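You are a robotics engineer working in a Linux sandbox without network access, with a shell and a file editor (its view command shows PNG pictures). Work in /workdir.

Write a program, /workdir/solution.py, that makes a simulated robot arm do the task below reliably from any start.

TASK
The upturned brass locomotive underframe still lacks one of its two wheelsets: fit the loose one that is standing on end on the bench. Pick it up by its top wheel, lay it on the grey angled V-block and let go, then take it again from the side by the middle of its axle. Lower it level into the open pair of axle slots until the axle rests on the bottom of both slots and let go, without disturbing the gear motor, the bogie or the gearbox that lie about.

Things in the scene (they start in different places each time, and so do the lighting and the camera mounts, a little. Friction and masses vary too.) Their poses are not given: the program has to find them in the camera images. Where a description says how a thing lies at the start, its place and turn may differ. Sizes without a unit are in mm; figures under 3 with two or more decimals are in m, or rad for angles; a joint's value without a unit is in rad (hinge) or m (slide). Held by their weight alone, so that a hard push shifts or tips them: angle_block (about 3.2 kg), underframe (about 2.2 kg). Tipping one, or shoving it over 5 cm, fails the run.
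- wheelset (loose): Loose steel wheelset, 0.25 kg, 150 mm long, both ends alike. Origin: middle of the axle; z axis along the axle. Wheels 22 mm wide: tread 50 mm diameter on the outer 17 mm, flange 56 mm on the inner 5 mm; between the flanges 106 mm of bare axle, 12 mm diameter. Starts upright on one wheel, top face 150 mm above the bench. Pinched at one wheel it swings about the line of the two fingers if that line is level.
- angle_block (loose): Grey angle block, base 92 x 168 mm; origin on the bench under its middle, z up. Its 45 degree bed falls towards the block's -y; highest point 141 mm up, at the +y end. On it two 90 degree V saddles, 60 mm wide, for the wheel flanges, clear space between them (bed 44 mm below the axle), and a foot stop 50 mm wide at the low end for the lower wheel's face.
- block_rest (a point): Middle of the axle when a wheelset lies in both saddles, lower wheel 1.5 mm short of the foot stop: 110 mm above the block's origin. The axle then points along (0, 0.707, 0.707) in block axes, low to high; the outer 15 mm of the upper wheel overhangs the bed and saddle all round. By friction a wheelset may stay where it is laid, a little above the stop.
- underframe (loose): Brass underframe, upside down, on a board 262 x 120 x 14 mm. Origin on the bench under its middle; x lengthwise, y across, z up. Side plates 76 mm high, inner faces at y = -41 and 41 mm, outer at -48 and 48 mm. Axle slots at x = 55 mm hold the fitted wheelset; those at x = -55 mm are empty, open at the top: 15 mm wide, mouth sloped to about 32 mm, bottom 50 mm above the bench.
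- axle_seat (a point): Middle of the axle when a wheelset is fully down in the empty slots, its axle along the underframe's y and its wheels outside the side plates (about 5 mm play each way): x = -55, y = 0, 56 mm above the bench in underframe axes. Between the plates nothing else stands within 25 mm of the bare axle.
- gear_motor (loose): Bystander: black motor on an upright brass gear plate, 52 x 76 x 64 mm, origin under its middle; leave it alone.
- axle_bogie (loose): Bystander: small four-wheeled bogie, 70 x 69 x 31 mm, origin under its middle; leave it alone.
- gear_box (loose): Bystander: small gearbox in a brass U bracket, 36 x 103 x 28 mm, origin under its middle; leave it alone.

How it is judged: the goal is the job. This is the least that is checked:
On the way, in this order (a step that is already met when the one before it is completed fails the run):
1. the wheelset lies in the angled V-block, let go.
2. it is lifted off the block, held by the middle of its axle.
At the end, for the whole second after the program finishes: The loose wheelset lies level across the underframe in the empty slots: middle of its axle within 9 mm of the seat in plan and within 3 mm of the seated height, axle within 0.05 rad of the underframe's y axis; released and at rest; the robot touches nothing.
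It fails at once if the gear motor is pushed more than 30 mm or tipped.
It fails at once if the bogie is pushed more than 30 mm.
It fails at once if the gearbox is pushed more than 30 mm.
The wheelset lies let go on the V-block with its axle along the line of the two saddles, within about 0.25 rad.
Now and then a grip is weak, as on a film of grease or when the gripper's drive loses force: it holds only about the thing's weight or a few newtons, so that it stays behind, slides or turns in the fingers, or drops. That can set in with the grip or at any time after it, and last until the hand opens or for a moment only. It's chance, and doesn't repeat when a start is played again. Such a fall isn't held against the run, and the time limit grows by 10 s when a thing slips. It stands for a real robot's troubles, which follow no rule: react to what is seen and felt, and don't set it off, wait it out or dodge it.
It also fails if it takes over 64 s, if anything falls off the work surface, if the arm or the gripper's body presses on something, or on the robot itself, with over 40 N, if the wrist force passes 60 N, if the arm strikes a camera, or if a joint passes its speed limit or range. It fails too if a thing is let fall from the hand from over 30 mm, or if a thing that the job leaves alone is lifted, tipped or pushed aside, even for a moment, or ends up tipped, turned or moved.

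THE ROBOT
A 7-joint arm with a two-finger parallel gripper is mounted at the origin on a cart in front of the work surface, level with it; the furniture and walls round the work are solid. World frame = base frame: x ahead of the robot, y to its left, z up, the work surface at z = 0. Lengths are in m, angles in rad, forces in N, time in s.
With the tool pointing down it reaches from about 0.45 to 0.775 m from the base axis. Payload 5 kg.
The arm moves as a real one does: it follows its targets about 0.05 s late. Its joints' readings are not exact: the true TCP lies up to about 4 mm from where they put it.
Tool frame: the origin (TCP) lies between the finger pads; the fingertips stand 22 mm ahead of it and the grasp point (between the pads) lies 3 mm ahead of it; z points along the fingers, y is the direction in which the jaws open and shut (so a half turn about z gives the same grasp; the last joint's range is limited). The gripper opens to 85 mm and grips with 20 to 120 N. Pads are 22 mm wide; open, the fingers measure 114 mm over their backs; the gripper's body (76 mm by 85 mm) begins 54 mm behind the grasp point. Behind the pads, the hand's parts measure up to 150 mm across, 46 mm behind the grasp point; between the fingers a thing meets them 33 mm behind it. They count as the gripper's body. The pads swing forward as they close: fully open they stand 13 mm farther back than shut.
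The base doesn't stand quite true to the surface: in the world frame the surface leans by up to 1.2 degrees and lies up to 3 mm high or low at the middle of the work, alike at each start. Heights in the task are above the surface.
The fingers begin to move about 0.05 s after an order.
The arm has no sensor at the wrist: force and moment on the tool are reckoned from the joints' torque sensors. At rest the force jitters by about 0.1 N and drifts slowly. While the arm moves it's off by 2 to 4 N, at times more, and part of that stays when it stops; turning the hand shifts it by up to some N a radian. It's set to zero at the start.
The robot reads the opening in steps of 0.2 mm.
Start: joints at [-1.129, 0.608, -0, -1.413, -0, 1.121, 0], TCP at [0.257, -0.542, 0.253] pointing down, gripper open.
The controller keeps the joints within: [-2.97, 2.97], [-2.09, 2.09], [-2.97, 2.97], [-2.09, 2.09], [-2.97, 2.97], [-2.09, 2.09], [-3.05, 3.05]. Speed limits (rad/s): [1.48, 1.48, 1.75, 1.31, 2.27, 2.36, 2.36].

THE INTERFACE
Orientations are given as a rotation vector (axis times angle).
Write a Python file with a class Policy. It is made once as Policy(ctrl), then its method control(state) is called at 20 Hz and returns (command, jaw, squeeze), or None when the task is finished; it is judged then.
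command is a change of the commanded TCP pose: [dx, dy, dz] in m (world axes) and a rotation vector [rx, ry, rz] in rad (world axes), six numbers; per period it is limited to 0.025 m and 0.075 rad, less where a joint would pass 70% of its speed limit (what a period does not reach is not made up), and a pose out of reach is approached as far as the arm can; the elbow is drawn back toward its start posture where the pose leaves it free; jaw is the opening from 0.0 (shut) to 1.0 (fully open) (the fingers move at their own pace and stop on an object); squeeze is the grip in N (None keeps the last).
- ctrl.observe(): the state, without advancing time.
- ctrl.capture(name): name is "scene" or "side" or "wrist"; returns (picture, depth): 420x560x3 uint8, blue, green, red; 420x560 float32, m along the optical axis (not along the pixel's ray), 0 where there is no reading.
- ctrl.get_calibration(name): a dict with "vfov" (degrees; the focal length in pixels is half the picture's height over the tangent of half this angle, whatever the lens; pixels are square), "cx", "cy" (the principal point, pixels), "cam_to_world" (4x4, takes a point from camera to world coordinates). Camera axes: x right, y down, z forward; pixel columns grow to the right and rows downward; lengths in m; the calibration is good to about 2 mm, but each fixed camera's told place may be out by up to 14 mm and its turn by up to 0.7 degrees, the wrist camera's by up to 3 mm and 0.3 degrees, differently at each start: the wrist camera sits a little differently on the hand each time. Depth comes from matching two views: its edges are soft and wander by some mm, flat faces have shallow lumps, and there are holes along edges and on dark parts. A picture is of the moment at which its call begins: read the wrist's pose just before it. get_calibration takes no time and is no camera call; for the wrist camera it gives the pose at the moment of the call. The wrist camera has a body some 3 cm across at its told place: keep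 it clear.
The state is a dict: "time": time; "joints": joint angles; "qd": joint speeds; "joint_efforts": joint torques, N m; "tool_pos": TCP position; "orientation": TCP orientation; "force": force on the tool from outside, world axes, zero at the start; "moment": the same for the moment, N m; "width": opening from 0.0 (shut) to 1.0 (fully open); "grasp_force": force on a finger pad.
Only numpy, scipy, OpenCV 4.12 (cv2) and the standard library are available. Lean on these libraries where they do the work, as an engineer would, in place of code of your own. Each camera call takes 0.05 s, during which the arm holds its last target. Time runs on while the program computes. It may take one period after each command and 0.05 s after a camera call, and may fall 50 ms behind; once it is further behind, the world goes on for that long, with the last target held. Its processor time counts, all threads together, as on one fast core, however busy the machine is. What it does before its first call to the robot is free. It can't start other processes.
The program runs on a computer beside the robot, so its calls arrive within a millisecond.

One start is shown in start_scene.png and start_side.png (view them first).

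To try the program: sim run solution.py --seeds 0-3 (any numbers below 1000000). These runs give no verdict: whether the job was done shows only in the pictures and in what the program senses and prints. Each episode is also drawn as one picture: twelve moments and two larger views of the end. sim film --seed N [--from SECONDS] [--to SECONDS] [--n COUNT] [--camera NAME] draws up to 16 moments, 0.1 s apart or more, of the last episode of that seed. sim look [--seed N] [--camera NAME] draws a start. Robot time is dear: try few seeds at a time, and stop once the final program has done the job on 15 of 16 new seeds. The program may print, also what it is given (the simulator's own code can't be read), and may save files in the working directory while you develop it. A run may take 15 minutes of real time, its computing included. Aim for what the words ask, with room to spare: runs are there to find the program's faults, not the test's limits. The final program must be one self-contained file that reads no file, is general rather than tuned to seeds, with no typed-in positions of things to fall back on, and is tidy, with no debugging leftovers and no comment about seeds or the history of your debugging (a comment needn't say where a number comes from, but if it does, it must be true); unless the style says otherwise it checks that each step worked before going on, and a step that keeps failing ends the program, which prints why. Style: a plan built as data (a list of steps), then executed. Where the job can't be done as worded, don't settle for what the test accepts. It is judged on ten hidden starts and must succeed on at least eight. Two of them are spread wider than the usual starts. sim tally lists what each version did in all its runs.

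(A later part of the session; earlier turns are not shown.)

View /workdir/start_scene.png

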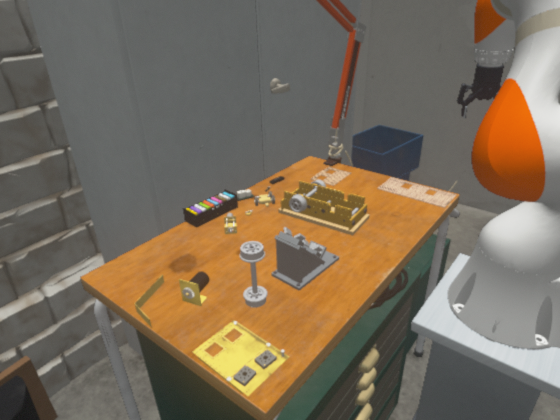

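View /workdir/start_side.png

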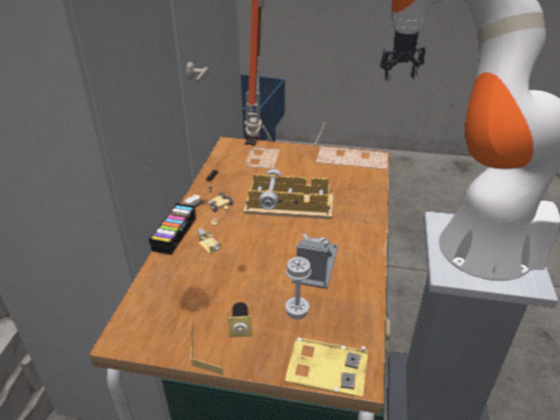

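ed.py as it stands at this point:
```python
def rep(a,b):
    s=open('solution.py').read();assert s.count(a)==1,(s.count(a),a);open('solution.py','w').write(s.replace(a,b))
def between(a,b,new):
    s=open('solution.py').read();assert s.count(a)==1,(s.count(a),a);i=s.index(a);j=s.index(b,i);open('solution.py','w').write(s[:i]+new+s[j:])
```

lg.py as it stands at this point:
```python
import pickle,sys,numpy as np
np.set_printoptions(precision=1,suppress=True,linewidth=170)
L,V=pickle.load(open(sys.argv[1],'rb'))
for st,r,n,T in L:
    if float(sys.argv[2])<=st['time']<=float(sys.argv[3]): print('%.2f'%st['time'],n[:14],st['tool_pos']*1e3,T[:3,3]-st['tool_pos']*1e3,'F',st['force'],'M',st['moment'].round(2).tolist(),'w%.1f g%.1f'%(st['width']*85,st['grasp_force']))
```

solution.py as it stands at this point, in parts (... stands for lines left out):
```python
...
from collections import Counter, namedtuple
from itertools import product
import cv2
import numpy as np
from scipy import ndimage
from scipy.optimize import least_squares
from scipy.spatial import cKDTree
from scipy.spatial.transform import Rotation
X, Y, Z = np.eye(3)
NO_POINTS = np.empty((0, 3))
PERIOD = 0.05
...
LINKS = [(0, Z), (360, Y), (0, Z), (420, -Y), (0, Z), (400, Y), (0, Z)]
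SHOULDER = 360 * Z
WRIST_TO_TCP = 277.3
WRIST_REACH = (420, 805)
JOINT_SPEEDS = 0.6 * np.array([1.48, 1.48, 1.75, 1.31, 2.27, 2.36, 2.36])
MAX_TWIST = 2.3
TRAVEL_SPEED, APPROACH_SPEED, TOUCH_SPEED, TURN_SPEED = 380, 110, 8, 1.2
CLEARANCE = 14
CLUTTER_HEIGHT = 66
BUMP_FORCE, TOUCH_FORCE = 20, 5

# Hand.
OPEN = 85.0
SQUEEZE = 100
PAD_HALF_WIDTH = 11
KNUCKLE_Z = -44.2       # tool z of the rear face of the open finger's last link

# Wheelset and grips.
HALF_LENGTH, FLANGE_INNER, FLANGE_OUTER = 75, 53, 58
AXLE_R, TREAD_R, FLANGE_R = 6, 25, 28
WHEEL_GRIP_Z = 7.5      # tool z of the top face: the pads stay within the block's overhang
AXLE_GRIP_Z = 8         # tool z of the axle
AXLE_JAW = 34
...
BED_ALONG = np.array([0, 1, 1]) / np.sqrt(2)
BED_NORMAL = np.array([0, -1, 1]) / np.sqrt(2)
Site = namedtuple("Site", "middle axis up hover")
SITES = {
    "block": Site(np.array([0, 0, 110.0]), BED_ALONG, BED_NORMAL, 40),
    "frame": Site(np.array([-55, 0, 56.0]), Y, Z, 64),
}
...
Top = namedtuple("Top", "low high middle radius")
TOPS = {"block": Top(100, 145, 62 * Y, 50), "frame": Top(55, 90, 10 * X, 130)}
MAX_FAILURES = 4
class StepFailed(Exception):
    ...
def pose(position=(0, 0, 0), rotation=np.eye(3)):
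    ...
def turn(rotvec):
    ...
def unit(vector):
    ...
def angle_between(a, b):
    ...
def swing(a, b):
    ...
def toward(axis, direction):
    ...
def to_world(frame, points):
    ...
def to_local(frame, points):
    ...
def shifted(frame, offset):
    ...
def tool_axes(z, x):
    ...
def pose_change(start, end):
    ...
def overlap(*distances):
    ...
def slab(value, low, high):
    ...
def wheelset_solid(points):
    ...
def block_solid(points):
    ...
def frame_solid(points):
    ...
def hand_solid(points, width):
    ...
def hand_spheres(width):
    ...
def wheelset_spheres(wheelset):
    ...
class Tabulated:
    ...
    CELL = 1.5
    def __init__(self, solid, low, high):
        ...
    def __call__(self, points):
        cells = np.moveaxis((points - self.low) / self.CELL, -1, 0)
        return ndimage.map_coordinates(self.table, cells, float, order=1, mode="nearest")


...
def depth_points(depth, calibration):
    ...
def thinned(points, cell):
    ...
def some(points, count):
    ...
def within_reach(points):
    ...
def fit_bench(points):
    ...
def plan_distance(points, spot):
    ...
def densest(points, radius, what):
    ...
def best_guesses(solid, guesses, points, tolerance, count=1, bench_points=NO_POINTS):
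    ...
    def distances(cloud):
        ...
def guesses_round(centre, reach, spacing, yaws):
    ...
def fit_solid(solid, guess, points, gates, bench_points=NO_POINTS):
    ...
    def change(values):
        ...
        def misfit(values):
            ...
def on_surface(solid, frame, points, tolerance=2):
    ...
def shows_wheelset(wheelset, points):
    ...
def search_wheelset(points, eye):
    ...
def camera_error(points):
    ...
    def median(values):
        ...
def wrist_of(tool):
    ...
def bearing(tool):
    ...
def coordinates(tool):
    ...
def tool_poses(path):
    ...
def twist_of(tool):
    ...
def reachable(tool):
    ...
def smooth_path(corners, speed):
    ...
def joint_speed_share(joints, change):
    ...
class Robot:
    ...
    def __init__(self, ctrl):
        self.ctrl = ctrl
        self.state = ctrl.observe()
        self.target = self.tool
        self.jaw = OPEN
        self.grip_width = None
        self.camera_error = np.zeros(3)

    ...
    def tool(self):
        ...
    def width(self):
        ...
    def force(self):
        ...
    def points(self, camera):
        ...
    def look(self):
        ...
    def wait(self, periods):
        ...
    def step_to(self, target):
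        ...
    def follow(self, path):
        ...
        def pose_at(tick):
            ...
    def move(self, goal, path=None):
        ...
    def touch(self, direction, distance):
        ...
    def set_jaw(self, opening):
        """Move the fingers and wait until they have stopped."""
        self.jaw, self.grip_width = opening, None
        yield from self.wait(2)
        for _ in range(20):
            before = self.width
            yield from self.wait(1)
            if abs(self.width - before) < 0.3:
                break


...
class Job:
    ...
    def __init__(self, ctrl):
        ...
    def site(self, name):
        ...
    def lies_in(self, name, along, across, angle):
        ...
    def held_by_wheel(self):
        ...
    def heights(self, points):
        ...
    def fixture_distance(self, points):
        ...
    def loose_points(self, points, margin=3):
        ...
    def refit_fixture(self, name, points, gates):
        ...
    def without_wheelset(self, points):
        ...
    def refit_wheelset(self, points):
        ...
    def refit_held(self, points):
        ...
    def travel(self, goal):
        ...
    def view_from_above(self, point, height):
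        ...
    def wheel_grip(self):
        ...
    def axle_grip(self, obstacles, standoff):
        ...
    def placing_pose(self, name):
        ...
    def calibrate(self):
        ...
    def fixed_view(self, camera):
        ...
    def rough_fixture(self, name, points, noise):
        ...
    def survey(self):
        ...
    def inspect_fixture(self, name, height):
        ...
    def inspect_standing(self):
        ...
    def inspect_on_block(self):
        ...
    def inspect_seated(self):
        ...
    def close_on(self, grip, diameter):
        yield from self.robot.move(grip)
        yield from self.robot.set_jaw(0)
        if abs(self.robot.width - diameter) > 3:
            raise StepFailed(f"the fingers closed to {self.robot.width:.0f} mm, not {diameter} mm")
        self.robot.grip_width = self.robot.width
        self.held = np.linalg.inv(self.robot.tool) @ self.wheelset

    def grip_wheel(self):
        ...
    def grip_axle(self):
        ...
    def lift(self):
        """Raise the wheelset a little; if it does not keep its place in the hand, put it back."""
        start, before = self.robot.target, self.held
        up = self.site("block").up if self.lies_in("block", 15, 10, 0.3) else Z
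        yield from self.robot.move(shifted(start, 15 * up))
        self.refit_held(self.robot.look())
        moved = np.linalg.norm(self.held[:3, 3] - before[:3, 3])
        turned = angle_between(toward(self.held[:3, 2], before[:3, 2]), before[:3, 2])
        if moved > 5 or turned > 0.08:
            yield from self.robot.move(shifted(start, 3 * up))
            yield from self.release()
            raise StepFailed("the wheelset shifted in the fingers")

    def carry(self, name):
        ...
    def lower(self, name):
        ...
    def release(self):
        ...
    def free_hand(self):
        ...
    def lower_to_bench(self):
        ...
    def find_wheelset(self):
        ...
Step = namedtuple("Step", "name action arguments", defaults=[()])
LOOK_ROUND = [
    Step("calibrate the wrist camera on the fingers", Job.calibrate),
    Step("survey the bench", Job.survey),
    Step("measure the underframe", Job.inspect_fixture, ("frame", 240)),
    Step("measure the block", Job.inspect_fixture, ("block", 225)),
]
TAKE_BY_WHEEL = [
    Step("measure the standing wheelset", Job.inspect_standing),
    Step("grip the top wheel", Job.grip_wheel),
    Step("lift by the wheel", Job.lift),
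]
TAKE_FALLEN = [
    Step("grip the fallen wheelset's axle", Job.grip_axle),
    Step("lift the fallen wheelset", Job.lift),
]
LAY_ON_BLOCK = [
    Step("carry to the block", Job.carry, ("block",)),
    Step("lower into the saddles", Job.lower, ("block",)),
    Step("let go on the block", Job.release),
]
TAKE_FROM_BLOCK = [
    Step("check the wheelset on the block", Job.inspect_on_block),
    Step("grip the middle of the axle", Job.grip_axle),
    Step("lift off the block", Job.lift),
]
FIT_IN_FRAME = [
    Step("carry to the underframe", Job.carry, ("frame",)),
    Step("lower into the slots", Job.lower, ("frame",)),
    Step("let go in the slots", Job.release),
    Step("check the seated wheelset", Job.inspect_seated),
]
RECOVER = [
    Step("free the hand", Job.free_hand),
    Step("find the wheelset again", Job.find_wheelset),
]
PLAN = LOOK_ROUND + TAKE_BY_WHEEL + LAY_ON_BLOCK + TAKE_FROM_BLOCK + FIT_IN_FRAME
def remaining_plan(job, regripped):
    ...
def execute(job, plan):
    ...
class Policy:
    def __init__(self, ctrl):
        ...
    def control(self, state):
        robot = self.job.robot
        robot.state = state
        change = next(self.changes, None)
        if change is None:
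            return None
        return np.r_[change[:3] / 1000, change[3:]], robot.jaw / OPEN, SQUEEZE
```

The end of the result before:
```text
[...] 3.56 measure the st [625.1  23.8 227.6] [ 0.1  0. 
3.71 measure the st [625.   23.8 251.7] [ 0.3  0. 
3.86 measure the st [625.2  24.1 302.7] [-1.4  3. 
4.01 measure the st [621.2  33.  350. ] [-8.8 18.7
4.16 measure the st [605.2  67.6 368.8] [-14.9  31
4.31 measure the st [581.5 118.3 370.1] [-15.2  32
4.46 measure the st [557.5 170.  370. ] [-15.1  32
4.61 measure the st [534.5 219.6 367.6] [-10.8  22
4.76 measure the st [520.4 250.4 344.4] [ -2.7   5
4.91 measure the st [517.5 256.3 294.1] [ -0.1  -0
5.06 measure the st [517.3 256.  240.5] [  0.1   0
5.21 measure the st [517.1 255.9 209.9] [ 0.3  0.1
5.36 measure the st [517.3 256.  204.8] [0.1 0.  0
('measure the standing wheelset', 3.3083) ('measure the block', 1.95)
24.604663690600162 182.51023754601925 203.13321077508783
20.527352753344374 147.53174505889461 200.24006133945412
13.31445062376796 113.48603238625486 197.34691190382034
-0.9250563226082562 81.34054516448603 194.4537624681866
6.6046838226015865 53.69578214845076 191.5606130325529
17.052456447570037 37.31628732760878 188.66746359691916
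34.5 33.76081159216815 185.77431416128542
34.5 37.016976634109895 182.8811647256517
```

```bash
cd /workdir; python3 - <<'E'
from ed import *
between('        cells = np.moveaxis','\n\n# ------','''        cells = (points - self.low) / self.CELL
        inside = np.clip(cells, 0, np.array(self.table.shape) - 1)
        return (ndimage.map_coordinates(self.table, np.moveaxis(inside, -1, 0), float, order=1)
                + self.CELL * np.linalg.norm(cells - inside, axis=-1))
''')
rep('SQUEEZE = 100\n','CLOSING_SQUEEZE, CARRYING_SQUEEZE = 35, 70\n')
rep('        self.jaw = OPEN\n        self.grip_width','        self.jaw, self.squeeze = OPEN, CLOSING_SQUEEZE\n        self.grip_width')
rep('self.jaw, self.grip_width = opening, None','self.jaw, self.squeeze, self.grip_width = opening, CLOSING_SQUEEZE, None')
rep('OPEN, SQUEEZE','OPEN, robot.squeeze')
rep('if abs(self.robot.width - diameter) > 3:','if not diameter - 5 < self.robot.width < diameter + 2:')
rep('''        yield from self.robot.move(shifted(start, 15 * up))
''','''        self.robot.squeeze = CARRYING_SQUEEZE
        yield from self.robot.move(shifted(start, 15 * up))
''')
E
python3 dev.py; sim run devrun.py --seeds 1-2
```

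```text
seed 1: ran (22.21 s, 0.31 s of it while the program computed)
  peaks (forces smoothed over 0.04 s; joint_speed as a share of its limit): {'wrist_N': 15.93, 'joint_speed': 0.58}
  printed:
    0.1-2.0 measure the underframe: [ 476.7 -202.5    0.1] -6
    2.0-3.4 measure the block: [611.1  27.2  -2.3] 5
    3.4-4.7 measure the standing wheelset: at [515.2 256.6  70.6] [  1.2   0.7 100. ]
    4.7-6.3 grip the top wheel: held [-0.2  0.1 82.8] [  0.   -0.  -57.3] w48.3 g35
    6.3-6.7 lift by the wheel: held [ 1.5 -0.1 83.5] [ -1.1  -0.  -57.3] w47.1 g72
    6.7-8.6 carry to the block: held [ 1.1 -0.2 83.4] [ -0.7  -0.  -57.3] w47.1 g72
    8.6-10.2 lower into the saddles: held [ 1.1 -0.2 83.4] [ -0.7  -0.  -57.3] w47.1 g73 | rel [ 0.9  0.1 -0.4] deg [-0. -0.]
    11.1-13.8 check the wheelset on the block: | rel [-0.7  0.2 -0.3] deg [ 0.1 -0. ]
    13.8-15.5 grip the middle of the axle: held [-0.   0.   8.1] [-57.3  -0.   -0. ] w10.4 g36
    15.5-16.0 lift off the block: held [0.9 0.2 8. ] [-57.3   0.2  -0.3] w9.5 g68
    16.0-17.6 carry to the underframe: held [0.6 0.2 7.9] [-57.3   0.2  -0.2] w9.5 g68
    17.6-19.6 lower into the slots: held [0.6 0.2 7.9] [-57.3   0.2  -0.2] w9.5 g70 | rel [ 0.  -0.  -0.1] deg [0. 0.]
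    20.8-20.9 check the seated wheelset: | rel [ 0.6 -0.1 -0.2] deg [0.1 0. ]
    The wheelset is seated in the underframe.
    d/r517_256.pkl qmax [1.13, 1.03, 0.31, 1.93, 0.68, 1.43, 1.22] q6min 0.54
seed 2: ran (22.27 s, 0.27 s of it while the program computed)
  peaks (forces smoothed over 0.04 s; joint_speed as a share of its limit): {'wrist_N': 13.66, 'joint_speed': 0.48}
  printed:
    0.1-2.3 measure the underframe: [ 575.9 -143.6   -0.8] 11
    2.3-3.5 measure the block: [531.6  88.3  -2.3] 16
    3.5-4.8 measure the standing wheelset: at [527.  303.4  70. ] [  1.    0.9 100. ]
    4.8-6.4 grip the top wheel: held [-0.2  0.1 82.8] [  0.   -0.  -57.3] w48.3 g35
    6.4-6.8 lift by the wheel: held [ 1.1  0.1 83.2] [ -0.8  -0.2 -57.3] w47.1 g72
    6.8-8.8 carry to the block: held [ 1.2  0.5 83.3] [ -1.   -0.2 -57.3] w47.1 g72
    8.8-10.4 lower into the saddles: held [ 1.2  0.5 83.3] [ -1.   -0.2 -57.3] w47.1 g73 | rel [ 0.9 -0.1  0.2] deg [ 0. -0.]
    11.2-13.9 check the wheelset on the block: | rel [-0.9  0.1 -0.2] deg [-0. -0.]
    13.9-15.7 grip the middle of the axle: held [-0.   0.2  8.1] [-57.3  -0.   -0. ] w10.4 g36
    15.7-16.1 lift off the block: held [0.9 0.1 8.1] [-57.3   0.   -0.3] w9.5 g68
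    16.1-17.6 carry to the underframe: held [0.7 0.1 8.1] [-57.3  -0.   -0.1] w9.5 g68
    17.6-19.7 lower into the slots: held [0.7 0.1 8.1] [-57.3  -0.   -0.1] w9.5 g70 | rel [-0.   0.  -0.4] deg [0. 0.]
    20.9-20.9 check the seated wheelset: | rel [ 0.9 -0.3 -0.2] deg [ 0. -0.]
    The wheelset is seated in the underframe.
    d/r536_317.pkl qmax [1.13, 0.93, 0.3, 1.68, 0.68, 1.39, 1.08] q6min 0.68
seed 1 drawn, picture: /workdir/pics/film_13_1.png
seed 2 drawn, picture: /workdir/pics/film_13_2.png
2 run
```

View /workdir/pics/film_13_1.png

```bash
cd /workdir; python3 lg.py d/r517_256.pkl 9.3 10.7; python3 lg.py d/r517_256.pkl 18.8 20.1; sim run devrun.py --seeds 3-8
```

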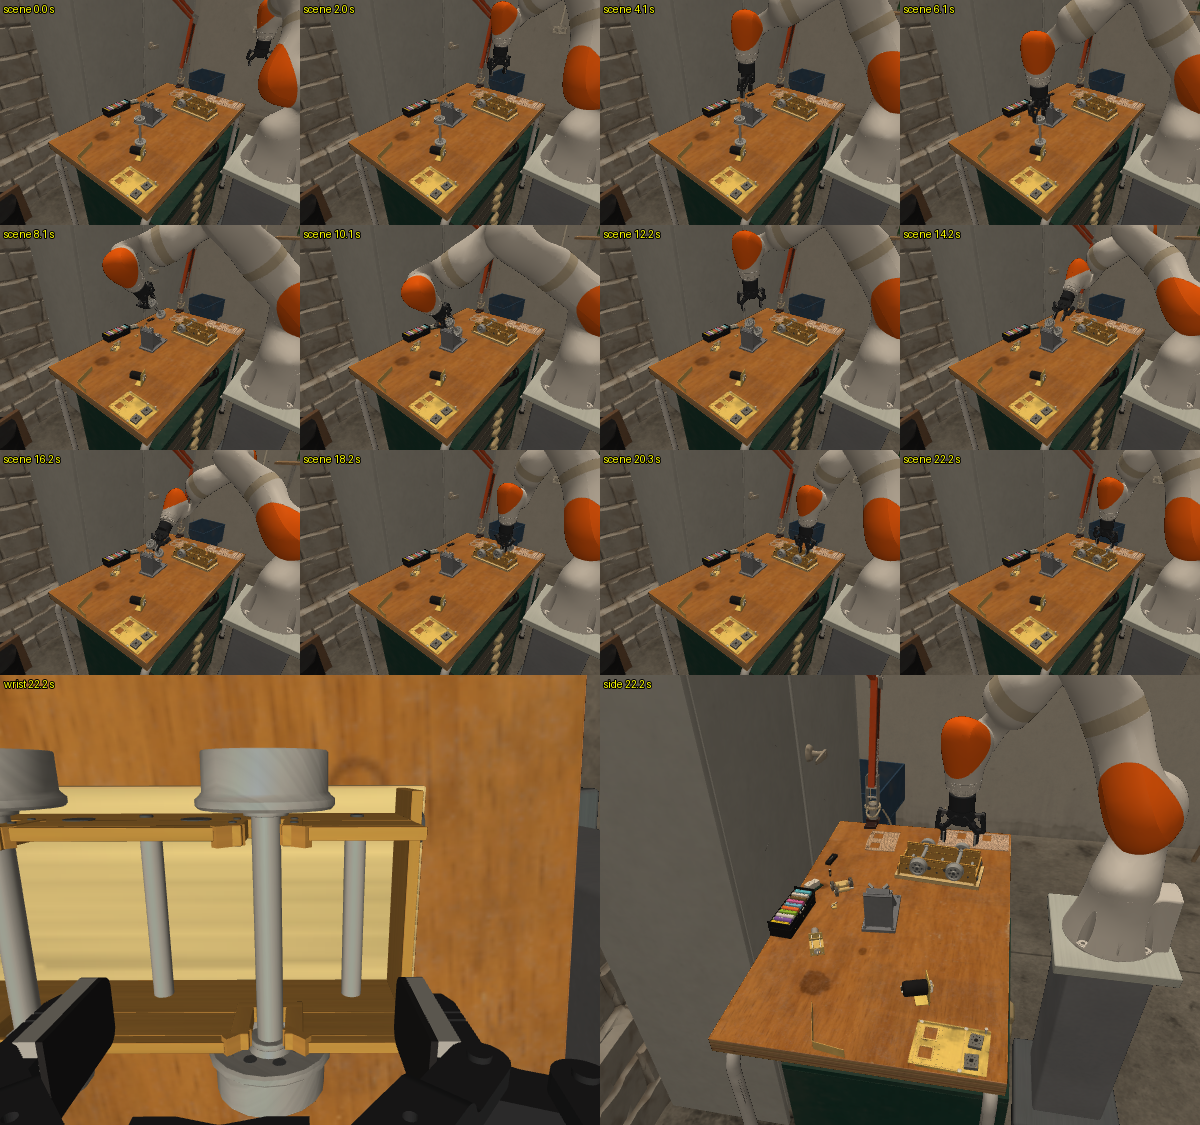

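```text
9.31 lower into the [608.7  79.5 173.1] [-0.2  2.7 -2.7] F [ 1.5  7.7 -4.1] M [1.47, 0.16, 0.65] w47.1 g72.5
9.36 lower into the [608.5  81.2 171.4] [-0.1  1.7 -1.6] F [ 1.3  7.4 -3.8] M [1.48, 0.11, 0.61] w47.1 g72.5
9.41 lower into the [608.4  82.4 170.1] [ 0.   0.6 -0.5] F [ 1.2  7.7 -4.6] M [1.51, 0.18, 0.61] w47.1 g72.5
9.46 lower into the [608.3  83.  169.5] [0.1 0.  0.1] F [ 1.7  7.  -4.6] M [1.49, 0.14, 0.56] w47.1 g72.5
9.51 lower into the [608.3  83.1 169.4] [ 0.1 -0.1  0.2] F [ 1.8  6.5 -4.1] M [1.44, 0.15, 0.57] w47.1 g72.5
9.56 lower into the [608.4  83.1 169.4] [ 0.   0.2 -0.1] F [ 1.9  6.4 -3.7] M [1.44, 0.16, 0.56] w47.1 g72.5
9.61 lower into the [608.4  83.1 169.4] [-0.   0.4 -0.3] F [ 1.8  6.3 -3.4] M [1.39, 0.13, 0.58] w47.1 g72.5
9.66 lower into the [608.3  83.4 169.1] [-0.   0.5 -0.4] F [ 1.9  6.3 -3.4] M [1.42, 0.11, 0.6] w47.1 g72.5
9.71 lower into the [608.3  83.7 168.9] [-0.   0.5 -0.4] F [ 2.1  6.8 -3.6] M [1.42, 0.11, 0.62] w47.1 g72.5
9.76 lower into the [608.3  83.9 168.6] [-0.   0.5 -0.4] F [ 1.7  6.7 -3.3] M [1.41, 0.09, 0.59] w47.1 g72.5
9.81 lower into the [608.3  84.2 168.3] [-0.   0.5 -0.4] F [ 1.2  6.5 -3.2] M [1.41, 0.09, 0.57] w47.1 g72.5
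9.86 lower into the [608.2  84.5 168. ] [-0.   0.5 -0.4] F [ 1.1  6.4 -3.6] M [1.42, 0.13, 0.54] w47.1 g72.5
9.91 lower into the [608.2  84.8 167.7] [-0.   0.5 -0.4] F [ 0.8  6.4 -3.6] M [1.4, 0.1, 0.57] w47.1 g72.5
9.96 lower into the [608.2  85.1 167.4] [-0.   0.5 -0.4] F [ 1.1  5.9 -3.6] M [1.31, 0.1, 0.57] w47.1 g72.5
10.01 lower into the [608.2  85.3 167.2] [-0.   0.5 -0.4] F [ 1.3  5.8 -3.6] M [1.27, 0.06, 0.63] w47.1 g72.5
10.06 lower into the [608.2  85.6 166.9] [-0.   0.5 -0.4] F [ 1.6  5.8 -3.3] M [1.21, 0.02, 0.65] w47.1 g72.5
10.11 lower into the [608.2  85.9 166.6] [-0.1  0.5 -0.4] F [ 2.1  5.2 -2.5] M [0.96, -0.12, 0.74] w47.1 g72.5
10.16 lower into the [608.2  86.  166.4] [-0.1  0.1  0. ] F [3.5 2.8 0.5] M [0.13, -0.31, 0.88] w47.1 g72.6
10.21 let go on the  [608.2  86.  166.4] [-0.1  0.   0.1] F [3.6 3.1 0.7] M [0.12, -0.28, 0.87] w47.1 g72.6
10.26 let go on the  [608.2  86.  166.5] [-0.1  0.1 -0. ] F [ 3.3  4.1 -1.8] M [0.7, -0.22, 0.82] w47.1 g72.6
10.31 let go on the  [608.2  86.  166.5] [-0.   0.1 -0. ] F [ 1.5  6.3 -0.6] M [0.82, 0.1, 0.53] w52.8 g0.0
10.36 let go on the  [608.1  86.1 166.5] [-0.  0.  0.] F [ 1.5  6.1 -0.7] M [0.81, 0.1, 0.54] w60.2 g0.0
10.41 let go on the  [608.1  86.1 166.5] [0. 0. 0.] F [ 1.6  6.  -0.5] M [0.83, 0.1, 0.52] w67.3 g0.0
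10.46 let go on the  [608.1  86.1 166.5] [ 0. -0. -0.] F [ 1.6  6.1 -0.6] M [0.82, 0.08, 0.55] w69.9 g0.0
10.51 let go on the  [608.1  86.1 166.5] [-0.   0.3  0.3] F [ 1.7  6.  -0.5] M [0.82, 0.09, 0.53] w69.9 g0.0
10.56 let go on the  [608.1  86.1 166.6] [-0.   1.6  1.5] F [ 1.6  5.7 -0.9] M [0.81, 0.09, 0.54] w69.9 g0.0
10.61 let go on the  [608.   86.6 167. ] [-0.2  3.7  3.6] F [ 2.3  5.1 -2.1] M [0.84, 0.16, 0.53] w69.9 g0.0
10.66 let go on the  [607.9  88.  168.5] [-0.2  5.9  5.8] F [ 2.1  4.6 -2.4] M [0.85, 0.17, 0.51] w69.9 g0.0
18.81 lower into the [ 423.5 -196.5   71. ] [ 0.1 -0.1 -2.5] F [-0.5 -0.4 -3.6] M [-0.02, 0.02, -0.03] w9.5 g68.2
18.86 lower into the [ 423.5 -196.5   69.3] [ 0.1 -0.1 -1. ] F [-0.6 -1.1 -3. ] M [-0.06, 0.03, -0.02] w9.5 g68.2
18.91 lower into the [ 423.5 -196.5   68.5] [ 0.2 -0.1 -0.1] F [-0.7 -1.5 -3. ] M [-0.09, 0.04, -0.0] w9.5 g68.2
18.96 lower into the [ 423.5 -196.5   68.2] [ 0.2 -0.   0.1] F [-0.5 -1.7 -2.4] M [-0.1, 0.04, 0.01] w9.5 g68.2
19.01 lower into the [ 423.5 -196.5   68.2] [ 0.1 -0.  -0.3] F [-0.7 -1.8 -2.2] M [-0.1, 0.04, -0.01] w9.5 g68.2
19.06 lower into the [ 423.5 -196.5   68.1] [ 0.1 -0.  -0.6] F [-0.7 -1.8 -2.1] M [-0.1, 0.03, 0.0] w9.5 g68.2
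19.11 lower into the [ 423.6 -196.5   67.8] [ 0.1 -0.  -0.7] F [-0.8 -2.  -2.3] M [-0.1, 0.03, -0.0] w9.5 g68.2
19.16 lower into the [ 423.5 -196.5   67.4] [ 0.1 -0.  -0.7] F [-1.  -1.8 -2.1] M [-0.1, 0.05, -0.03] w9.5 g68.2
19.21 lower into the [ 423.5 -196.5   67. ] [ 0.1 -0.  -0.7] F [-0.9 -1.7 -2. ] M [-0.12, 0.05, -0.01] w9.5 g68.2
19.26 lower into the [ 423.6 -196.4   66.6] [ 0.  -0.1 -0.7] F [-0.6 -1.9 -2. ] M [-0.1, 0.04, 0.02] w9.5 g68.2
19.31 lower into the [ 423.5 -196.5   66.2] [ 0.1 -0.1 -0.7] F [-0.2 -1.8 -2.2] M [-0.09, 0.03, 0.04] w9.5 g68.2
19.36 lower into the [ 423.5 -196.5   65.8] [ 0.1 -0.  -0.7] F [-0.  -1.5 -2.3] M [-0.08, 0.01, 0.06] w9.5 g68.2
19.41 lower into the [ 423.5 -196.5   65.4] [ 0.1 -0.  -0.7] F [ 0.  -1.8 -2.5] M [-0.07, 0.01, 0.06] w9.5 g68.2
19.46 lower into the [ 423.5 -196.5   65. ] [ 0.1 -0.  -0.7] F [-0.  -2.  -2.3] M [-0.1, 0.02, 0.05] w9.5 g68.2
19.51 lower into the [ 423.5 -196.5   64.6] [ 0.1 -0.  -0.7] F [-0.2 -2.2 -1.4] M [-0.12, 0.04, 0.04] w9.5 g68.3
19.56 lower into the [ 423.5 -196.5   64.3] [ 0.  -0.   0.1] F [-2.  -1.4 10.1] M [0.07, 0.39, 0.06] w9.5 g69.5
19.61 let go in the  [ 423.6 -196.5   64.2] [ 0.  -0.   0.1] F [-2.8 -0.9 12.1] M [0.16, 0.54, 0.03] w9.5 g69.8
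19.66 let go in the  [ 423.6 -196.5   64.4] [ 0. -0. -0.] F [-1.8 -1.4  4.8] M [0.06, 0.31, 0.03] w9.5 g69.0
19.71 let go in the  [ 423.6 -196.5   64.3] [ 0. -0. -0.] F [-0.7 -2.   0.7] M [-0.08, 0.01, 0.0] w15.4 g0.0
19.76 let go in the  [ 423.6 -196.6   64.3] [ 0.  0. -0.] F [-0.7 -2.   0.6] M [-0.09, 0.04, 0.0] w22.7 g0.0
19.81 let go in the  [ 423.6 -196.5   64.3] [-0. -0. -0.] F [-0.8 -2.2  0.8] M [-0.09, 0.03, 0.01] w30.1 g0.0
19.86 let go in the  [ 423.6 -196.5   64.3] [-0. -0. -0.] F [-0.6 -2.2  0.5] M [-0.08, 0.03, 0.01] w33.9 g0.0
19.91 let go in the  [ 423.6 -196.5   64.3] [0.  0.  0.5] F [-0.7 -2.2  0.4] M [-0.09, 0.01, 0.02] w34.1 g0.0
19.96 let go in the  [ 423.6 -196.6   64.4] [0.1 0.  2.2] F [-0.8 -2.1  0.2] M [-0.09, 0.03, 0.01] w34.1 g0.0
20.01 let go in the  [ 423.5 -196.5   65.1] [0.1 0.  5.2] F [-0.6 -2.  -1.1] M [-0.03, 0.0, 0.02] w34.1 g0.0
20.06 let go in the  [ 423.5 -196.4   67.1] [ 0.2 -0.   8.2] F [-1.9 -1.9 -2.4] M [0.04, 0.0, -0.08] w34.1 g0.0
seed 3: ran (22.94 s, 0.29 s of it while the program computed)
  peaks (forces smoothed over 0.04 s; joint_speed as a share of its limit): {'wrist_N': 11.01, 'joint_speed': 0.65}
  printed:
    0.1-2.3 measure the underframe: [ 622.3 -170.4   -0.7] -6
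    2.3-3.9 measure the block: [457.  118.6  -1.8] 22
    3.9-5.4 measure the standing wheelset: at [620.6 303.9  69.9] [  1.3   0.5 100. ]
    5.4-6.9 grip the top wheel: held [-0.2 -0.  82.8] [  0.    0.  -57.3] w48.3 g36
    6.9-7.4 lift by the wheel: held [ 1.7  0.5 83.3] [ -1.1  -0.6 -57.3] w47.1 g72
    7.4-9.2 carry to the block: held [ 1.7  0.1 83.3] [ -1.1  -0.4 -57.3] w47.1 g72
    9.2-10.9 lower into the saddles: held [ 1.7  0.1 83.3] [ -1.1  -0.4 -57.3] w47.1 g73 | rel [ 0.9 -0.  -0.5] deg [ 0. -0.]
    11.8-14.5 check the wheelset on the block: | rel [-1.   0.2 -0.2] deg [-0. -0.]
    14.5-16.2 grip the middle of the axle: held [-0.  -0.1  8. ] [-57.3   0.    0. ] w10.4 g36
    16.2-16.7 lift off the block: held [0.9 0.1 8. ] [-57.3   0.1  -0.3] w9.5 g68
    16.7-18.2 carry to the underframe: held [0.5 0.1 8.1] [-57.3   0.1  -0.1] w9.5 g68
    18.2-20.3 lower into the slots: held [0.5 0.1 8.1] [-57.3   0.1  -0.1] w9.5 g69 | rel [ 0.  -0.  -0.2] deg [0. 0.]
    21.5-21.6 check the seated wheelset: | rel [ 0.5  0.1 -0.3] deg [ 0.1 -0. ]
    The wheelset is seated in the underframe.
    d/r622_309.pkl qmax [1.13, 0.94, 0.3, 1.84, 0.71, 1.37, 1.36] q6min 0.76
seed 4: ran (22.13 s, 0.33 s of it while the program computed)
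  peaks (forces smoothed over 0.04 s; joint_speed as a share of its limit): {'wrist_N': 14.29, 'joint_speed': 0.55}
  printed:
    0.1-2.1 measure the underframe: [ 526.9 -148.5   -0.9] 12
    2.1-3.4 measure the block: [452.2  26.8  -1.7] -3
    3.4-4.6 measure the standing wheelset: at [535.  237.2  70.3] [  1.2   0.7 100. ]
    4.6-6.2 grip the top wheel: held [-0.1  0.1 82.7] [  0.   -0.  -57.3] w48.3 g35
    6.2-6.6 lift by the wheel: held [ 1.4 -0.1 83.3] [ -1.1   0.1 -57.3] w47.1 g72
    6.6-8.6 carry to the block: held [ 1.2 -0.4 83.2] [ -0.8   0.1 -57.3] w47.1 g72
    8.6-10.2 lower into the saddles: held [ 1.2 -0.4 83.2] [ -0.8   0.1 -57.3] w47.1 g73 | rel [ 0.9  0.1 -0.3] deg [ 0. -0.]
    11.1-13.8 check the wheelset on the block: | rel [-0.9  0.1 -0.1] deg [ 0.1 -0. ]
    13.8-15.5 grip the middle of the axle: held [-0. -0.  8.] [-57.3   0.    0. ] w10.4 g36
    15.5-16.0 lift off the block: held [1.3 0.2 7.9] [-57.3   0.2  -0.3] w9.5 g68
    16.0-17.5 carry to the underframe: held [1.1 0.1 8. ] [-57.3   0.2  -0.1] w9.5 g68
    17.5-19.5 lower into the slots: held [1.1 0.1 8. ] [-57.3   0.2  -0.1] w9.5 g70 | rel [ 0.  -0.  -0.1] deg [0. 0.]
    20.7-20.8 check the seated wheelset: | rel [ 1.2  0.2 -0.2] deg [0.2 0. ]
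    The wheelset is seated in the underframe.
    d/r534_238.pkl qmax [1.13, 0.77, 0.3, 1.91, 0.88, 1.46, 1.02] q6min 0.60
seed 5: ran (22.72 s, 0.32 s of it while the program computed)
  peaks (forces smoothed over 0.04 s; joint_speed as a share of its limit): {'wrist_N': 11.44, 'joint_speed': 0.56}
  printed:
    0.1-2.3 measure the underframe: [ 617.6 -202.3   -0.4] -3
    2.3-3.5 measure the block: [537.4   1.   -1.5] -18
    3.5-4.8 measure the standing wheelset: at [619.4 210.8  69.8] [  1.    0.7 100. ]
    4.8-6.6 grip the top wheel: held [-0.1  0.1 82.8] [  0.   -0.  -57.3] w48.3 g35
    6.6-7.0 lift by the wheel: held [ 1.  -0.2 82.8] [ -0.7   0.2 -57.3] w47.1 g72
    7.0-9.0 carry to the block: held [ 1.4 -0.8 83. ] [ -1.    0.5 -57.3] w47.1 g72
    9.0-10.7 lower into the saddles: held [ 1.4 -0.8 83. ] [ -1.    0.5 -57.3] w47.1 g73 | rel [ 0.9  0.1 -0.5] deg [ 0.  -0.1]
    11.5-14.2 check the wheelset on the block: | rel [-1.3  0.1 -0.4] deg [ 0. -0.]
    14.2-16.0 grip the middle of the axle: held [-0.   0.1  8.1] [-57.3  -0.   -0. ] w10.4 g36
    16.0-16.5 lift off the block: held [0.7 0.1 8. ] [-57.3   0.1  -0.3] w9.5 g68
    16.5-18.0 carry to the underframe: held [0.3 0.1 8. ] [-57.3   0.   -0.2] w9.5 g68
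    18.0-20.1 lower into the slots: held [0.3 0.1 8. ] [-57.3   0.   -0.2] w9.5 g70 | rel [-0.   0.  -0.4] deg [0. 0.]
    21.3-21.4 check the seated wheelset: | rel [ 0.6 -0.  -0.3] deg [0.2 0. ]
    The wheelset is seated in the underframe.
    d/r622_218.pkl qmax [1.13, 0.99, 0.28, 1.79, 0.91, 1.63, 1.28] q6min 0.77
seed 6: ran (22.34 s, 0.34 s of it while the program computed)
  peaks (forces smoothed over 0.04 s; joint_speed as a share of its limit): {'wrist_N': 19.96, 'joint_speed': 0.51}
  printed:
    0.1-2.2 measure the underframe: [ 604.6 -198.9   -0.3] -11
    2.2-3.8 measure the block: [562.1 114.8  -2.4] 8
    3.8-4.9 measure the standing wheelset: at [416.  252.2  71.4] [  1.3   0.7 100. ]
    4.9-6.5 grip the top wheel: held [-0.2  0.  82.7] [  0.   -0.  -57.3] w48.3 g35
    6.5-7.0 lift by the wheel: held [ 1.3  0.  83.3] [ -1.    0.1 -57.3] w47.1 g72
    7.0-8.7 carry to the block: held [ 1.1 -0.1 83.3] [ -0.8   0.1 -57.3] w47.1 g72
    8.7-10.3 lower into the saddles: held [ 1.1 -0.1 83.3] [ -0.8   0.1 -57.3] w47.1 g73 | rel [ 0.9 -0.  -0.2] deg [ 0. -0.]
    11.2-13.9 check the wheelset on the block: | rel [-1.  -0.1 -0.2] deg [-0.1 -0.1]
    13.9-15.6 grip the middle of the axle: held [-0.  0.  8.] [-57.3  -0.   -0. ] w10.4 g36
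    15.6-16.1 lift off the block: held [0.8 0.1 8. ] [-57.3   0.1  -0.3] w9.5 g68
    16.1-17.6 carry to the underframe: held [0.6 0.1 8.1] [-57.3   0.1  -0.1] w9.5 g68
    17.6-19.7 lower into the slots: held [0.6 0.1 8.1] [-57.3   0.1  -0.1] w9.5 g69 | rel [ 0.  -0.  -0.2] deg [0. 0.]
    20.9-21.0 check the seated wheelset: | rel [ 1.  -0.  -0.2] deg [0.2 0.1]
    The wheelset is seated in the underframe.
    d/r424_265.pkl qmax [1.13, 0.95, 0.29, 1.84, 0.75, 1.42, 1.43] q6min 0.75
seed 7: ran (23.37 s, 0.33 s of it while the program computed)
  peaks (forces smoothed over 0.04 s; joint_speed as a share of its limit): {'wrist_N': 11.39, 'joint_speed': 0.59}
  printed:
    0.1-1.9 measure the underframe: [ 500.8 -262.3    0.1] 12
    1.9-3.3 measure the block: [577.4 -31.1  -2. ] -28
    3.3-4.9 measure the standing wheelset: at [582.4 354.2  69.2] [  1.3   0.9 100. ]
    4.9-7.0 grip the top wheel: held [-0.1  0.2 82.8] [  0.   -0.  -57.3] w48.3 g36
    7.0-7.5 lift by the wheel: held [ 1.5 -0.1 83.4] [ -0.8   0.1 -57.3] w47.1 g72
    7.5-9.6 carry to the block: held [ 1.1 -0.2 83.2] [ -0.6   0.1 -57.3] w47.1 g72
    9.6-11.3 lower into the saddles: held [ 1.1 -0.2 83.2] [ -0.6   0.1 -57.3] w47.1 g73 | rel [ 0.9  0.1 -0.1] deg [ 0.  -0.1]
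    12.1-14.8 check the wheelset on the block: | rel [-0.7  0.  -0.2] deg [ 0.1 -0. ]
    14.8-16.6 grip the middle of the axle: held [-0.   0.2  8.1] [-57.3  -0.   -0. ] w10.4 g36
    16.6-17.0 lift off the block: held [1.1 0.1 7.8] [-57.3   0.2  -0.2] w9.5 g68
    17.0-18.7 carry to the underframe: held [0.8 0.2 7.8] [-57.3   0.3  -0.2] w9.5 g68
    18.7-20.8 lower into the slots: held [0.8 0.2 7.8] [-57.3   0.3  -0.2] w9.5 g70 | rel [-0.  -0.  -0.1] deg [0. 0.]
    22.0-22.0 check the seated wheelset: | rel [ 1.4 -0.2 -0.2] deg [0.3 0.1]
    The wheelset is seated in the underframe.
    d/r579_362.pkl qmax [1.13, 1.14, 0.31, 1.76, 0.96, 1.77, 1.17] q6min 0.64
seed 8: ran (39.78 s, 0.38 s of it while the program computed)
  peaks (forces smoothed over 0.04 s; joint_speed as a share of its limit): {'wrist_N': 25.19, 'joint_speed': 0.66}
  printed:
    0.1-1.9 measure the underframe: [ 461.9 -240.     1.1] -7
    1.9-3.5 measure the block: [553.9 134.4  -2.3] -24
    3.5-4.8 measure the standing wheelset: at [380.4 222.   71.7] [  0.9   1.1 100. ]
    4.8-6.8 grip the top wheel: held [-0.1  0.2 82.7] [  0.   -0.  -57.3] w48.3 g34
    6.8-7.2 lift by the wheel: held [ 1.7 -0.5 83.7] [ -1.2   0.4 -57.3] w47.1 g72
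    7.2-9.4 carry to the block: held [ 1.4 -0.3 83.6] [ -1.    0.2 -57.3] w47.1 g72
    9.4-11.1 lower into the saddles: held [ 1.4 -0.3 83.6] [ -1.    0.2 -57.3] w47.1 g73 | rel [ 0.9  0.1 -0.7] deg [ 0. -0.]
    11.9-14.8 check the wheelset on the block: | rel [-1.1  0.3 -0.4] deg [ 0. -0.]
    14.8-16.6 grip the middle of the axle: held [-0.   0.3  8.1] [-57.3  -0.   -0. ] w10.4 g36
    16.6-17.0 lift off the block: held [0.9 0.2 8.1] [-57.3   0.1  -0.2] w9.5 g68
    17.0-18.8 carry to the underframe: held [0.6 0.2 8.1] [-57.3   0.   -0.2] w9.5 g68
    18.8-20.4 lower into the slots: held [0.6 0.2 8.1] [-57.3   0.   -0.2] w9.0 g70 | rel [ 0.1 -0.1 10. ] deg [-0.  0.]
    Could not lower into the slots: the hand bumped into something.
    25.2-28.4 find the wheelset again: at [554.6 133.6 105.5] [29.  65.6 69.7]
    28.4-31.0 check the wheelset on the block: | rel [-1.4  0.3 -0.4] deg [-0.  0.]
    31.0-32.8 grip the middle of the axle: held [-0.   0.3  8.1] [-57.3  -0.   -0. ] w10.4 g36
    32.8-33.3 lift off the block: held [0.6 0.2 8.1] [-57.3   0.1  -0.2] w9.5 g68
    33.3-35.1 carry to the underframe: held [0.3 0.1 8.2] [-57.3  -0.1  -0.1] w9.5 g68
    35.1-37.2 lower into the slots: held [0.3 0.1 8.2] [-57.3  -0.1  -0.1] w9.5 g69 | rel [ 0.  -0.  -0.6] deg [0. 0.]
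    38.4-38.4 check the seated wheelset: | rel [ 0.8 -0.4 -0.4] deg [0.  0.1]
    The wheelset is seated in the underframe.
    d/r382_216.pkl qmax [1.13, 1.24, 0.45, 1.98, 1.24, 1.92, 1.39] q6min 0.52
seed 3 drawn, picture: /workdir/pics/film_19_3.png
seed 4 drawn, picture: /workdir/pics/film_19_4.png
seed 5 drawn, picture: /workdir/pics/film_19_5.png
seed 6 drawn, picture: /workdir/pics/film_19_6.png
seed 7 drawn, picture: /workdir/pics/film_19_7.png
seed 8 drawn, picture: /workdir/pics/film_19_8.png
6 run
```

```bash
cd /workdir; python3 lg.py d/r382_216.pkl 18.6 21.4;  python3 - <<'E'
import pickle,numpy as np
np.set_printoptions(precision=2,suppress=True)
L,V=pickle.load(open('d/r382_216.pkl','rb'))
for v in V: print(v[1]['time'],v[5]['now'],None if v[5]['held'] is None else (v[5]['held'][:3,3],v[5]['held'][:3,2]))
E
sim film --seed 8 --from 18.8 --to 25 --n 16 --camera wrist
```

```text
18.62 carry to the u [ 409.  -231.6  133.2] [ 0.2 -0.2 -3.3] F [-1.2  2.8 -3.4] M [0.02, -0.02, 0.26] w9.5 g68.2
18.68 carry to the u [ 408.9 -231.7  130.7] [ 0.2 -0.1 -0.9] F [-0.7  2.5 -4.2] M [0.0, 0.02, 0.19] w9.5 g68.2
18.73 carry to the u [ 408.9 -231.7  129.7] [ 0.2 -0.1  0. ] F [-0.8  3.2 -3.1] M [0.02, -0.01, 0.24] w9.5 g68.2
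18.77 carry to the u [ 409.  -231.7  129.6] [ 0.1 -0.1  0.2] F [-0.9  3.2 -2.6] M [-0.0, 0.01, 0.24] w9.5 g68.2
18.82 lower into the [ 409.  -231.7  129.6] [ 0.1 -0.1 -0.1] F [-1.   3.3 -2.5] M [0.02, 0.01, 0.26] w9.5 g68.2
18.93 lower into the [ 409.1 -231.7  129.6] [ 0.1 -0.2 -1. ] F [-1.2  3.4 -2.3] M [0.01, -0.0, 0.27] w10.7 g26.7
18.98 lower into the [ 409.1 -231.8  129.3] [ 0.  -0.3 -2.5] F [-1.3  3.4 -1.8] M [0.02, 0.0, 0.28] w11.1 g17.8
19.02 lower into the [ 409.1 -231.9  128.3] [-0.  -0.4 -4. ] F [-0.8  2.9 -1.9] M [0.0, 0.03, 0.23] w11.1 g15.9
19.07 lower into the [ 409.2 -232.1  126.5] [-0.1 -0.3 -4.9] F [-1.3  3.3 -2. ] M [0.01, 0.02, 0.27] w9.0 g70.0
19.12 lower into the [ 409.1 -232.3  124. ] [-0.1 -0.2 -5.2] F [-1.3  2.4 -2. ] M [0.0, -0.01, 0.22] w9.0 g70.0
19.18 lower into the [ 409.1 -232.4  121.2] [-0.  -0.  -5.2] F [-1.9  2.6 -1.8] M [0.04, -0.02, 0.28] w9.0 g70.0
19.23 lower into the [ 409.  -232.4  118.5] [-0.  -0.  -5.2] F [-1.6  3.5 -2.1] M [0.03, -0.01, 0.33] w9.0 g70.0
19.27 lower into the [ 409.  -232.4  115.7] [-0.  -0.  -5.1] F [-1.9  3.5 -2. ] M [0.04, -0.01, 0.34] w9.0 g70.0
19.32 lower into the [ 409.  -232.4  112.9] [-0.  -0.  -5.1] F [-1.4  3.6 -1.9] M [0.05, -0.03, 0.33] w9.0 g70.0
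19.38 lower into the [ 408.9 -232.4  110.2] [ 0.  -0.  -5.1] F [-1.4  3.5 -1.2] M [0.09, -0.06, 0.31] w9.0 g70.0
19.43 lower into the [ 408.9 -232.4  107.4] [-0.  -0.  -5.1] F [-1.7  3.5 -0.7] M [0.12, -0.1, 0.31] w9.0 g70.0
19.48 lower into the [ 408.9 -232.4  104.7] [-0.  -0.  -5.1] F [-1.7  3.9 -1. ] M [0.1, -0.08, 0.35] w9.0 g70.0
19.52 lower into the [ 408.8 -232.5  101.9] [-0.  -0.  -5.1] F [-1.1  3.7 -0.9] M [0.1, -0.09, 0.3] w9.0 g70.0
19.57 lower into the [ 408.8 -232.5   99.2] [ 0.  -0.  -5.1] F [-0.9  4.  -1.8] M [0.05, -0.03, 0.29] w9.0 g70.0
19.62 lower into the [ 408.8 -232.5   96.4] [-0.  -0.  -5.1] F [-1.5  4.8 -1.7] M [0.06, -0.02, 0.39] w9.0 g70.0
19.68 lower into the [ 408.7 -232.5   93.7] [-0.  -0.  -5.1] F [-2.2  4.5 -1.4] M [0.08, -0.07, 0.4] w9.0 g70.0
19.73 lower into the [ 408.7 -232.5   90.9] [-0.  -0.  -5.1] F [-2.1  4.5 -1.3] M [0.1, -0.07, 0.4] w9.0 g70.0
19.77 lower into the [ 408.7 -232.5   88.2] [-0.  -0.  -5.1] F [-1.8  4.  -1.8] M [0.04, -0.05, 0.35] w9.0 g70.0
19.82 lower into the [ 408.6 -232.5   85.4] [ 0.  -0.  -5.1] F [-2.   3.7 -2.3] M [0.01, 0.02, 0.35] w9.0 g70.0
19.88 lower into the [ 408.6 -232.5   82.7] [-0.  -0.  -5.1] F [-2.6  3.8 -2.4] M [0.02, -0.03, 0.4] w9.0 g70.0
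19.93 lower into the [ 408.6 -232.5   79.9] [-0.  -0.  -5.1] F [-2.2  4.1 -1.5] M [0.07, -0.04, 0.37] w9.0 g70.0
19.98 lower into the [ 408.5 -232.5   77.2] [-0.  -0.  -4.9] F [-2.3  3.6 -2.1] M [0.04, -0.02, 0.35] w9.0 g70.0
20.02 lower into the [ 408.5 -232.5   74.5] [ 0.  -0.  -4.2] F [-3.   3.4 -2.9] M [-0.01, 0.02, 0.4] w9.0 g70.0
20.07 lower into the [ 408.4 -232.5   72. ] [ 0.1 -0.  -2.7] F [-3.6  3.9 -2.3] M [0.04, -0.01, 0.45] w9.0 g70.0
20.12 lower into the [ 408.4 -232.5   70.2] [ 0.1 -0.1 -1.2] F [-2.8  3.7 -2.7] M [0.05, -0.02, 0.41] w9.0 g70.0
20.18 lower into the [ 408.4 -232.5   69.4] [ 0.1 -0.  -0.1] F [-7.4  6.3 27.9] M [0.59, 1.03, 0.37] w9.0 g73.5
20.23 lower into the [ 408.5 -232.6   69.4] [ 0.  -0.   0.9] F [-6.9  6.4 25.3] M [0.59, 0.98, 0.36] w9.0 g73.2
20.27 lower into the [ 408.5 -232.6   69.8] [0.  0.1 2.5] F [-3.9  3.4  5.1] M [0.08, 0.27, 0.34] w9.0 g71.0
20.32 lower into the [ 408.5 -232.5   70.7] [ 0.1 -0.   4.1] F [-2.7  2.9 -3.2] M [0.01, 0.01, 0.35] w9.0 g70.2
20.38 lower into the [ 408.4 -232.5   72.5] [ 0.2 -0.   5. ] F [-3.2  2.  -3.6] M [-0.04, 0.06, 0.32] w9.0 g70.2
20.43 free the hand [ 408.5 -232.5   75. ] [ 0.1 -0.1  2.5] F [-2.6  1.8 -3.9] M [-0.09, 0.09, 0.27] w9.0 g70.2
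20.48 free the hand [ 408.6 -232.6   77.2] [0.  0.  0.4] F [-2.   1.5 -1.9] M [-0.1, 0.09, 0.22] w9.0 g70.2
20.52 free the hand [ 408.6 -232.6   77.6] [-0.1  0.  -0.1] F [-2.4  1.4 -3.3] M [-0.08, 0.1, 0.25] w9.0 g70.2
20.57 free the hand [ 408.6 -232.5   77.6] [-0.  0. -0.] F [-2.2  1.7 -3.7] M [-0.08, 0.08, 0.24] w9.0 g70.2
20.62 free the hand [ 408.5 -232.5   77.5] [ 0.  -0.   0.4] F [-2.4  1.7 -3.9] M [-0.09, 0.1, 0.27] w9.0 g70.2
20.68 free the hand [ 408.5 -232.5   77.6] [ 0.1 -0.   2. ] F [-2.3  2.  -4.3] M [-0.08, 0.09, 0.27] w9.0 g70.2
20.73 free the hand [ 408.5 -232.5   78.2] [ 0.1 -0.   5.6] F [-2.3  1.8 -4.9] M [-0.1, 0.09, 0.26] w9.0 g70.2
20.77 free the hand [ 408.4 -232.4   80.2] [ 0.2 -0.1 11.1] F [-2.3  1.7 -5.3] M [-0.06, 0.06, 0.25] w9.0 g70.2
20.82 free the hand [ 408.4 -232.3   84.8] [ 0.2 -0.1 17.9] F [-1.5  2.8 -5.8] M [-0.05, -0.01, 0.31] w9.0 g70.1
20.88 free the hand [ 408.3 -232.3   92.7] [ 0.6  0.5 24.1] F [-1.3  2.6 -6.2] M [-0.04, 0.05, 0.24] w9.0 g70.1
20.93 free the hand [ 408.4 -232.1  104.2] [ 1.4  2.5 27.6] F [-1.1  2.7 -5.3] M [-0.05, 0.03, 0.24] w9.0 g70.1
20.98 free the hand [ 408.8 -231.3  118.2] [ 2.8  6.3 27.1] F [-1.9  1.2 -4.2] M [-0.12, 0.07, 0.23] w9.0 g70.1
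21.02 free the hand [ 410.  -228.8  132.9] [ 4.8 11.8 22.8] F [-1.8  1.2 -2.2] M [-0.2, 0.08, 0.25] w9.0 g70.1
21.07 free the hand [ 412.2 -223.8  146.1] [ 7.1 18.3 16.3] F [-2.7  0.6 -0.5] M [-0.25, 0.11, 0.28] w9.0 g70.1
21.12 free the hand [ 415.6 -215.6  156.2] [ 9.4 24.5  9.7] F [-2.3 -1.1 -0.1] M [-0.31, 0.13, 0.17] w9.0 g70.1
21.18 free the hand [ 420.3 -203.9  162.7] [11.2 29.2  4.6] F [-2.  -1.1 -0.8] M [-0.31, 0.13, 0.14] w9.0 g70.2
21.23 free the hand [ 426.1 -189.3  166.1] [12.4 32.1  1.5] F [-1.8  1.4 -1.3] M [-0.31, 0.13, 0.25] w9.0 g70.2
21.27 free the hand [ 432.6 -172.8  167.4] [12.9 33.2  0.2] F [-0.9  0.8 -2.1] M [-0.29, 0.14, 0.13] w9.0 g70.1
21.32 free the hand [ 439.4 -155.4  167.6] [13.2 33.4 -0. ] F [-1.4  2.3 -2.4] M [-0.33, 0.13, 0.25] w9.0 g70.1
21.38 free the hand [ 446.4 -137.7  167.5] [13.2 33.4  0. ] F [-0.9  3.7 -2.7] M [-0.39, 0.15, 0.29] w9.0 g70.1
0.05 ('calibrate the wrist camera on the fingers', 0.0) None
0.15 ('survey the bench', 0.05) None
0.2 ('survey the bench', 0.05) None
1.8667 ('measure the underframe', 0.15) None
3.55 ('measure the block', 1.8667) None
4.775 ('measure the standing wheelset', 3.55) None
7.225 ('lift by the wheel', 6.775) (array([-0.09,  0.2 , 82.72]), array([ 0., -0., -1.]))
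9.375 ('carry to the block', 7.225) (array([ 1.65, -0.52, 83.71]), array([-0.02,  0.01, -1.  ]))
14.775 ('check the wheelset on the block', 11.925) None
14.825 ('grip the middle of the axle', 14.775) None
17.025 ('lift off the block', 16.575) (array([-0.01,  0.28,  8.09]), array([-1., -0., -0.]))
18.825 ('carry to the underframe', 17.025) (array([0.85, 0.18, 8.1 ]), array([-1.,  0., -0.]))
22.425 ('free the hand', 20.425) (array([0.6 , 0.22, 8.11]), array([-1.,  0., -0.]))
27.675 ('find the wheelset again', 25.175) None
27.725 ('find the wheelset again', 25.175) None
27.775 ('find the wheelset again', 25.175) None
28.425 ('find the wheelset again', 25.175) None
31.0333 ('check the wheelset on the block', 28.425) None
31.0833 ('grip the middle of the axle', 31.0333) None
33.2833 ('lift off the block', 32.8333) (array([-0.01,  0.28,  8.09]), array([-1., -0., -0.]))
35.0833 ('carry to the underframe', 33.2833) (array([0.64, 0.21, 8.12]), array([-1.,  0., -0.]))
38.4333 ('check the seated wheelset', 38.3833) None
picture: /workdir/pics/part_0_8.png
```

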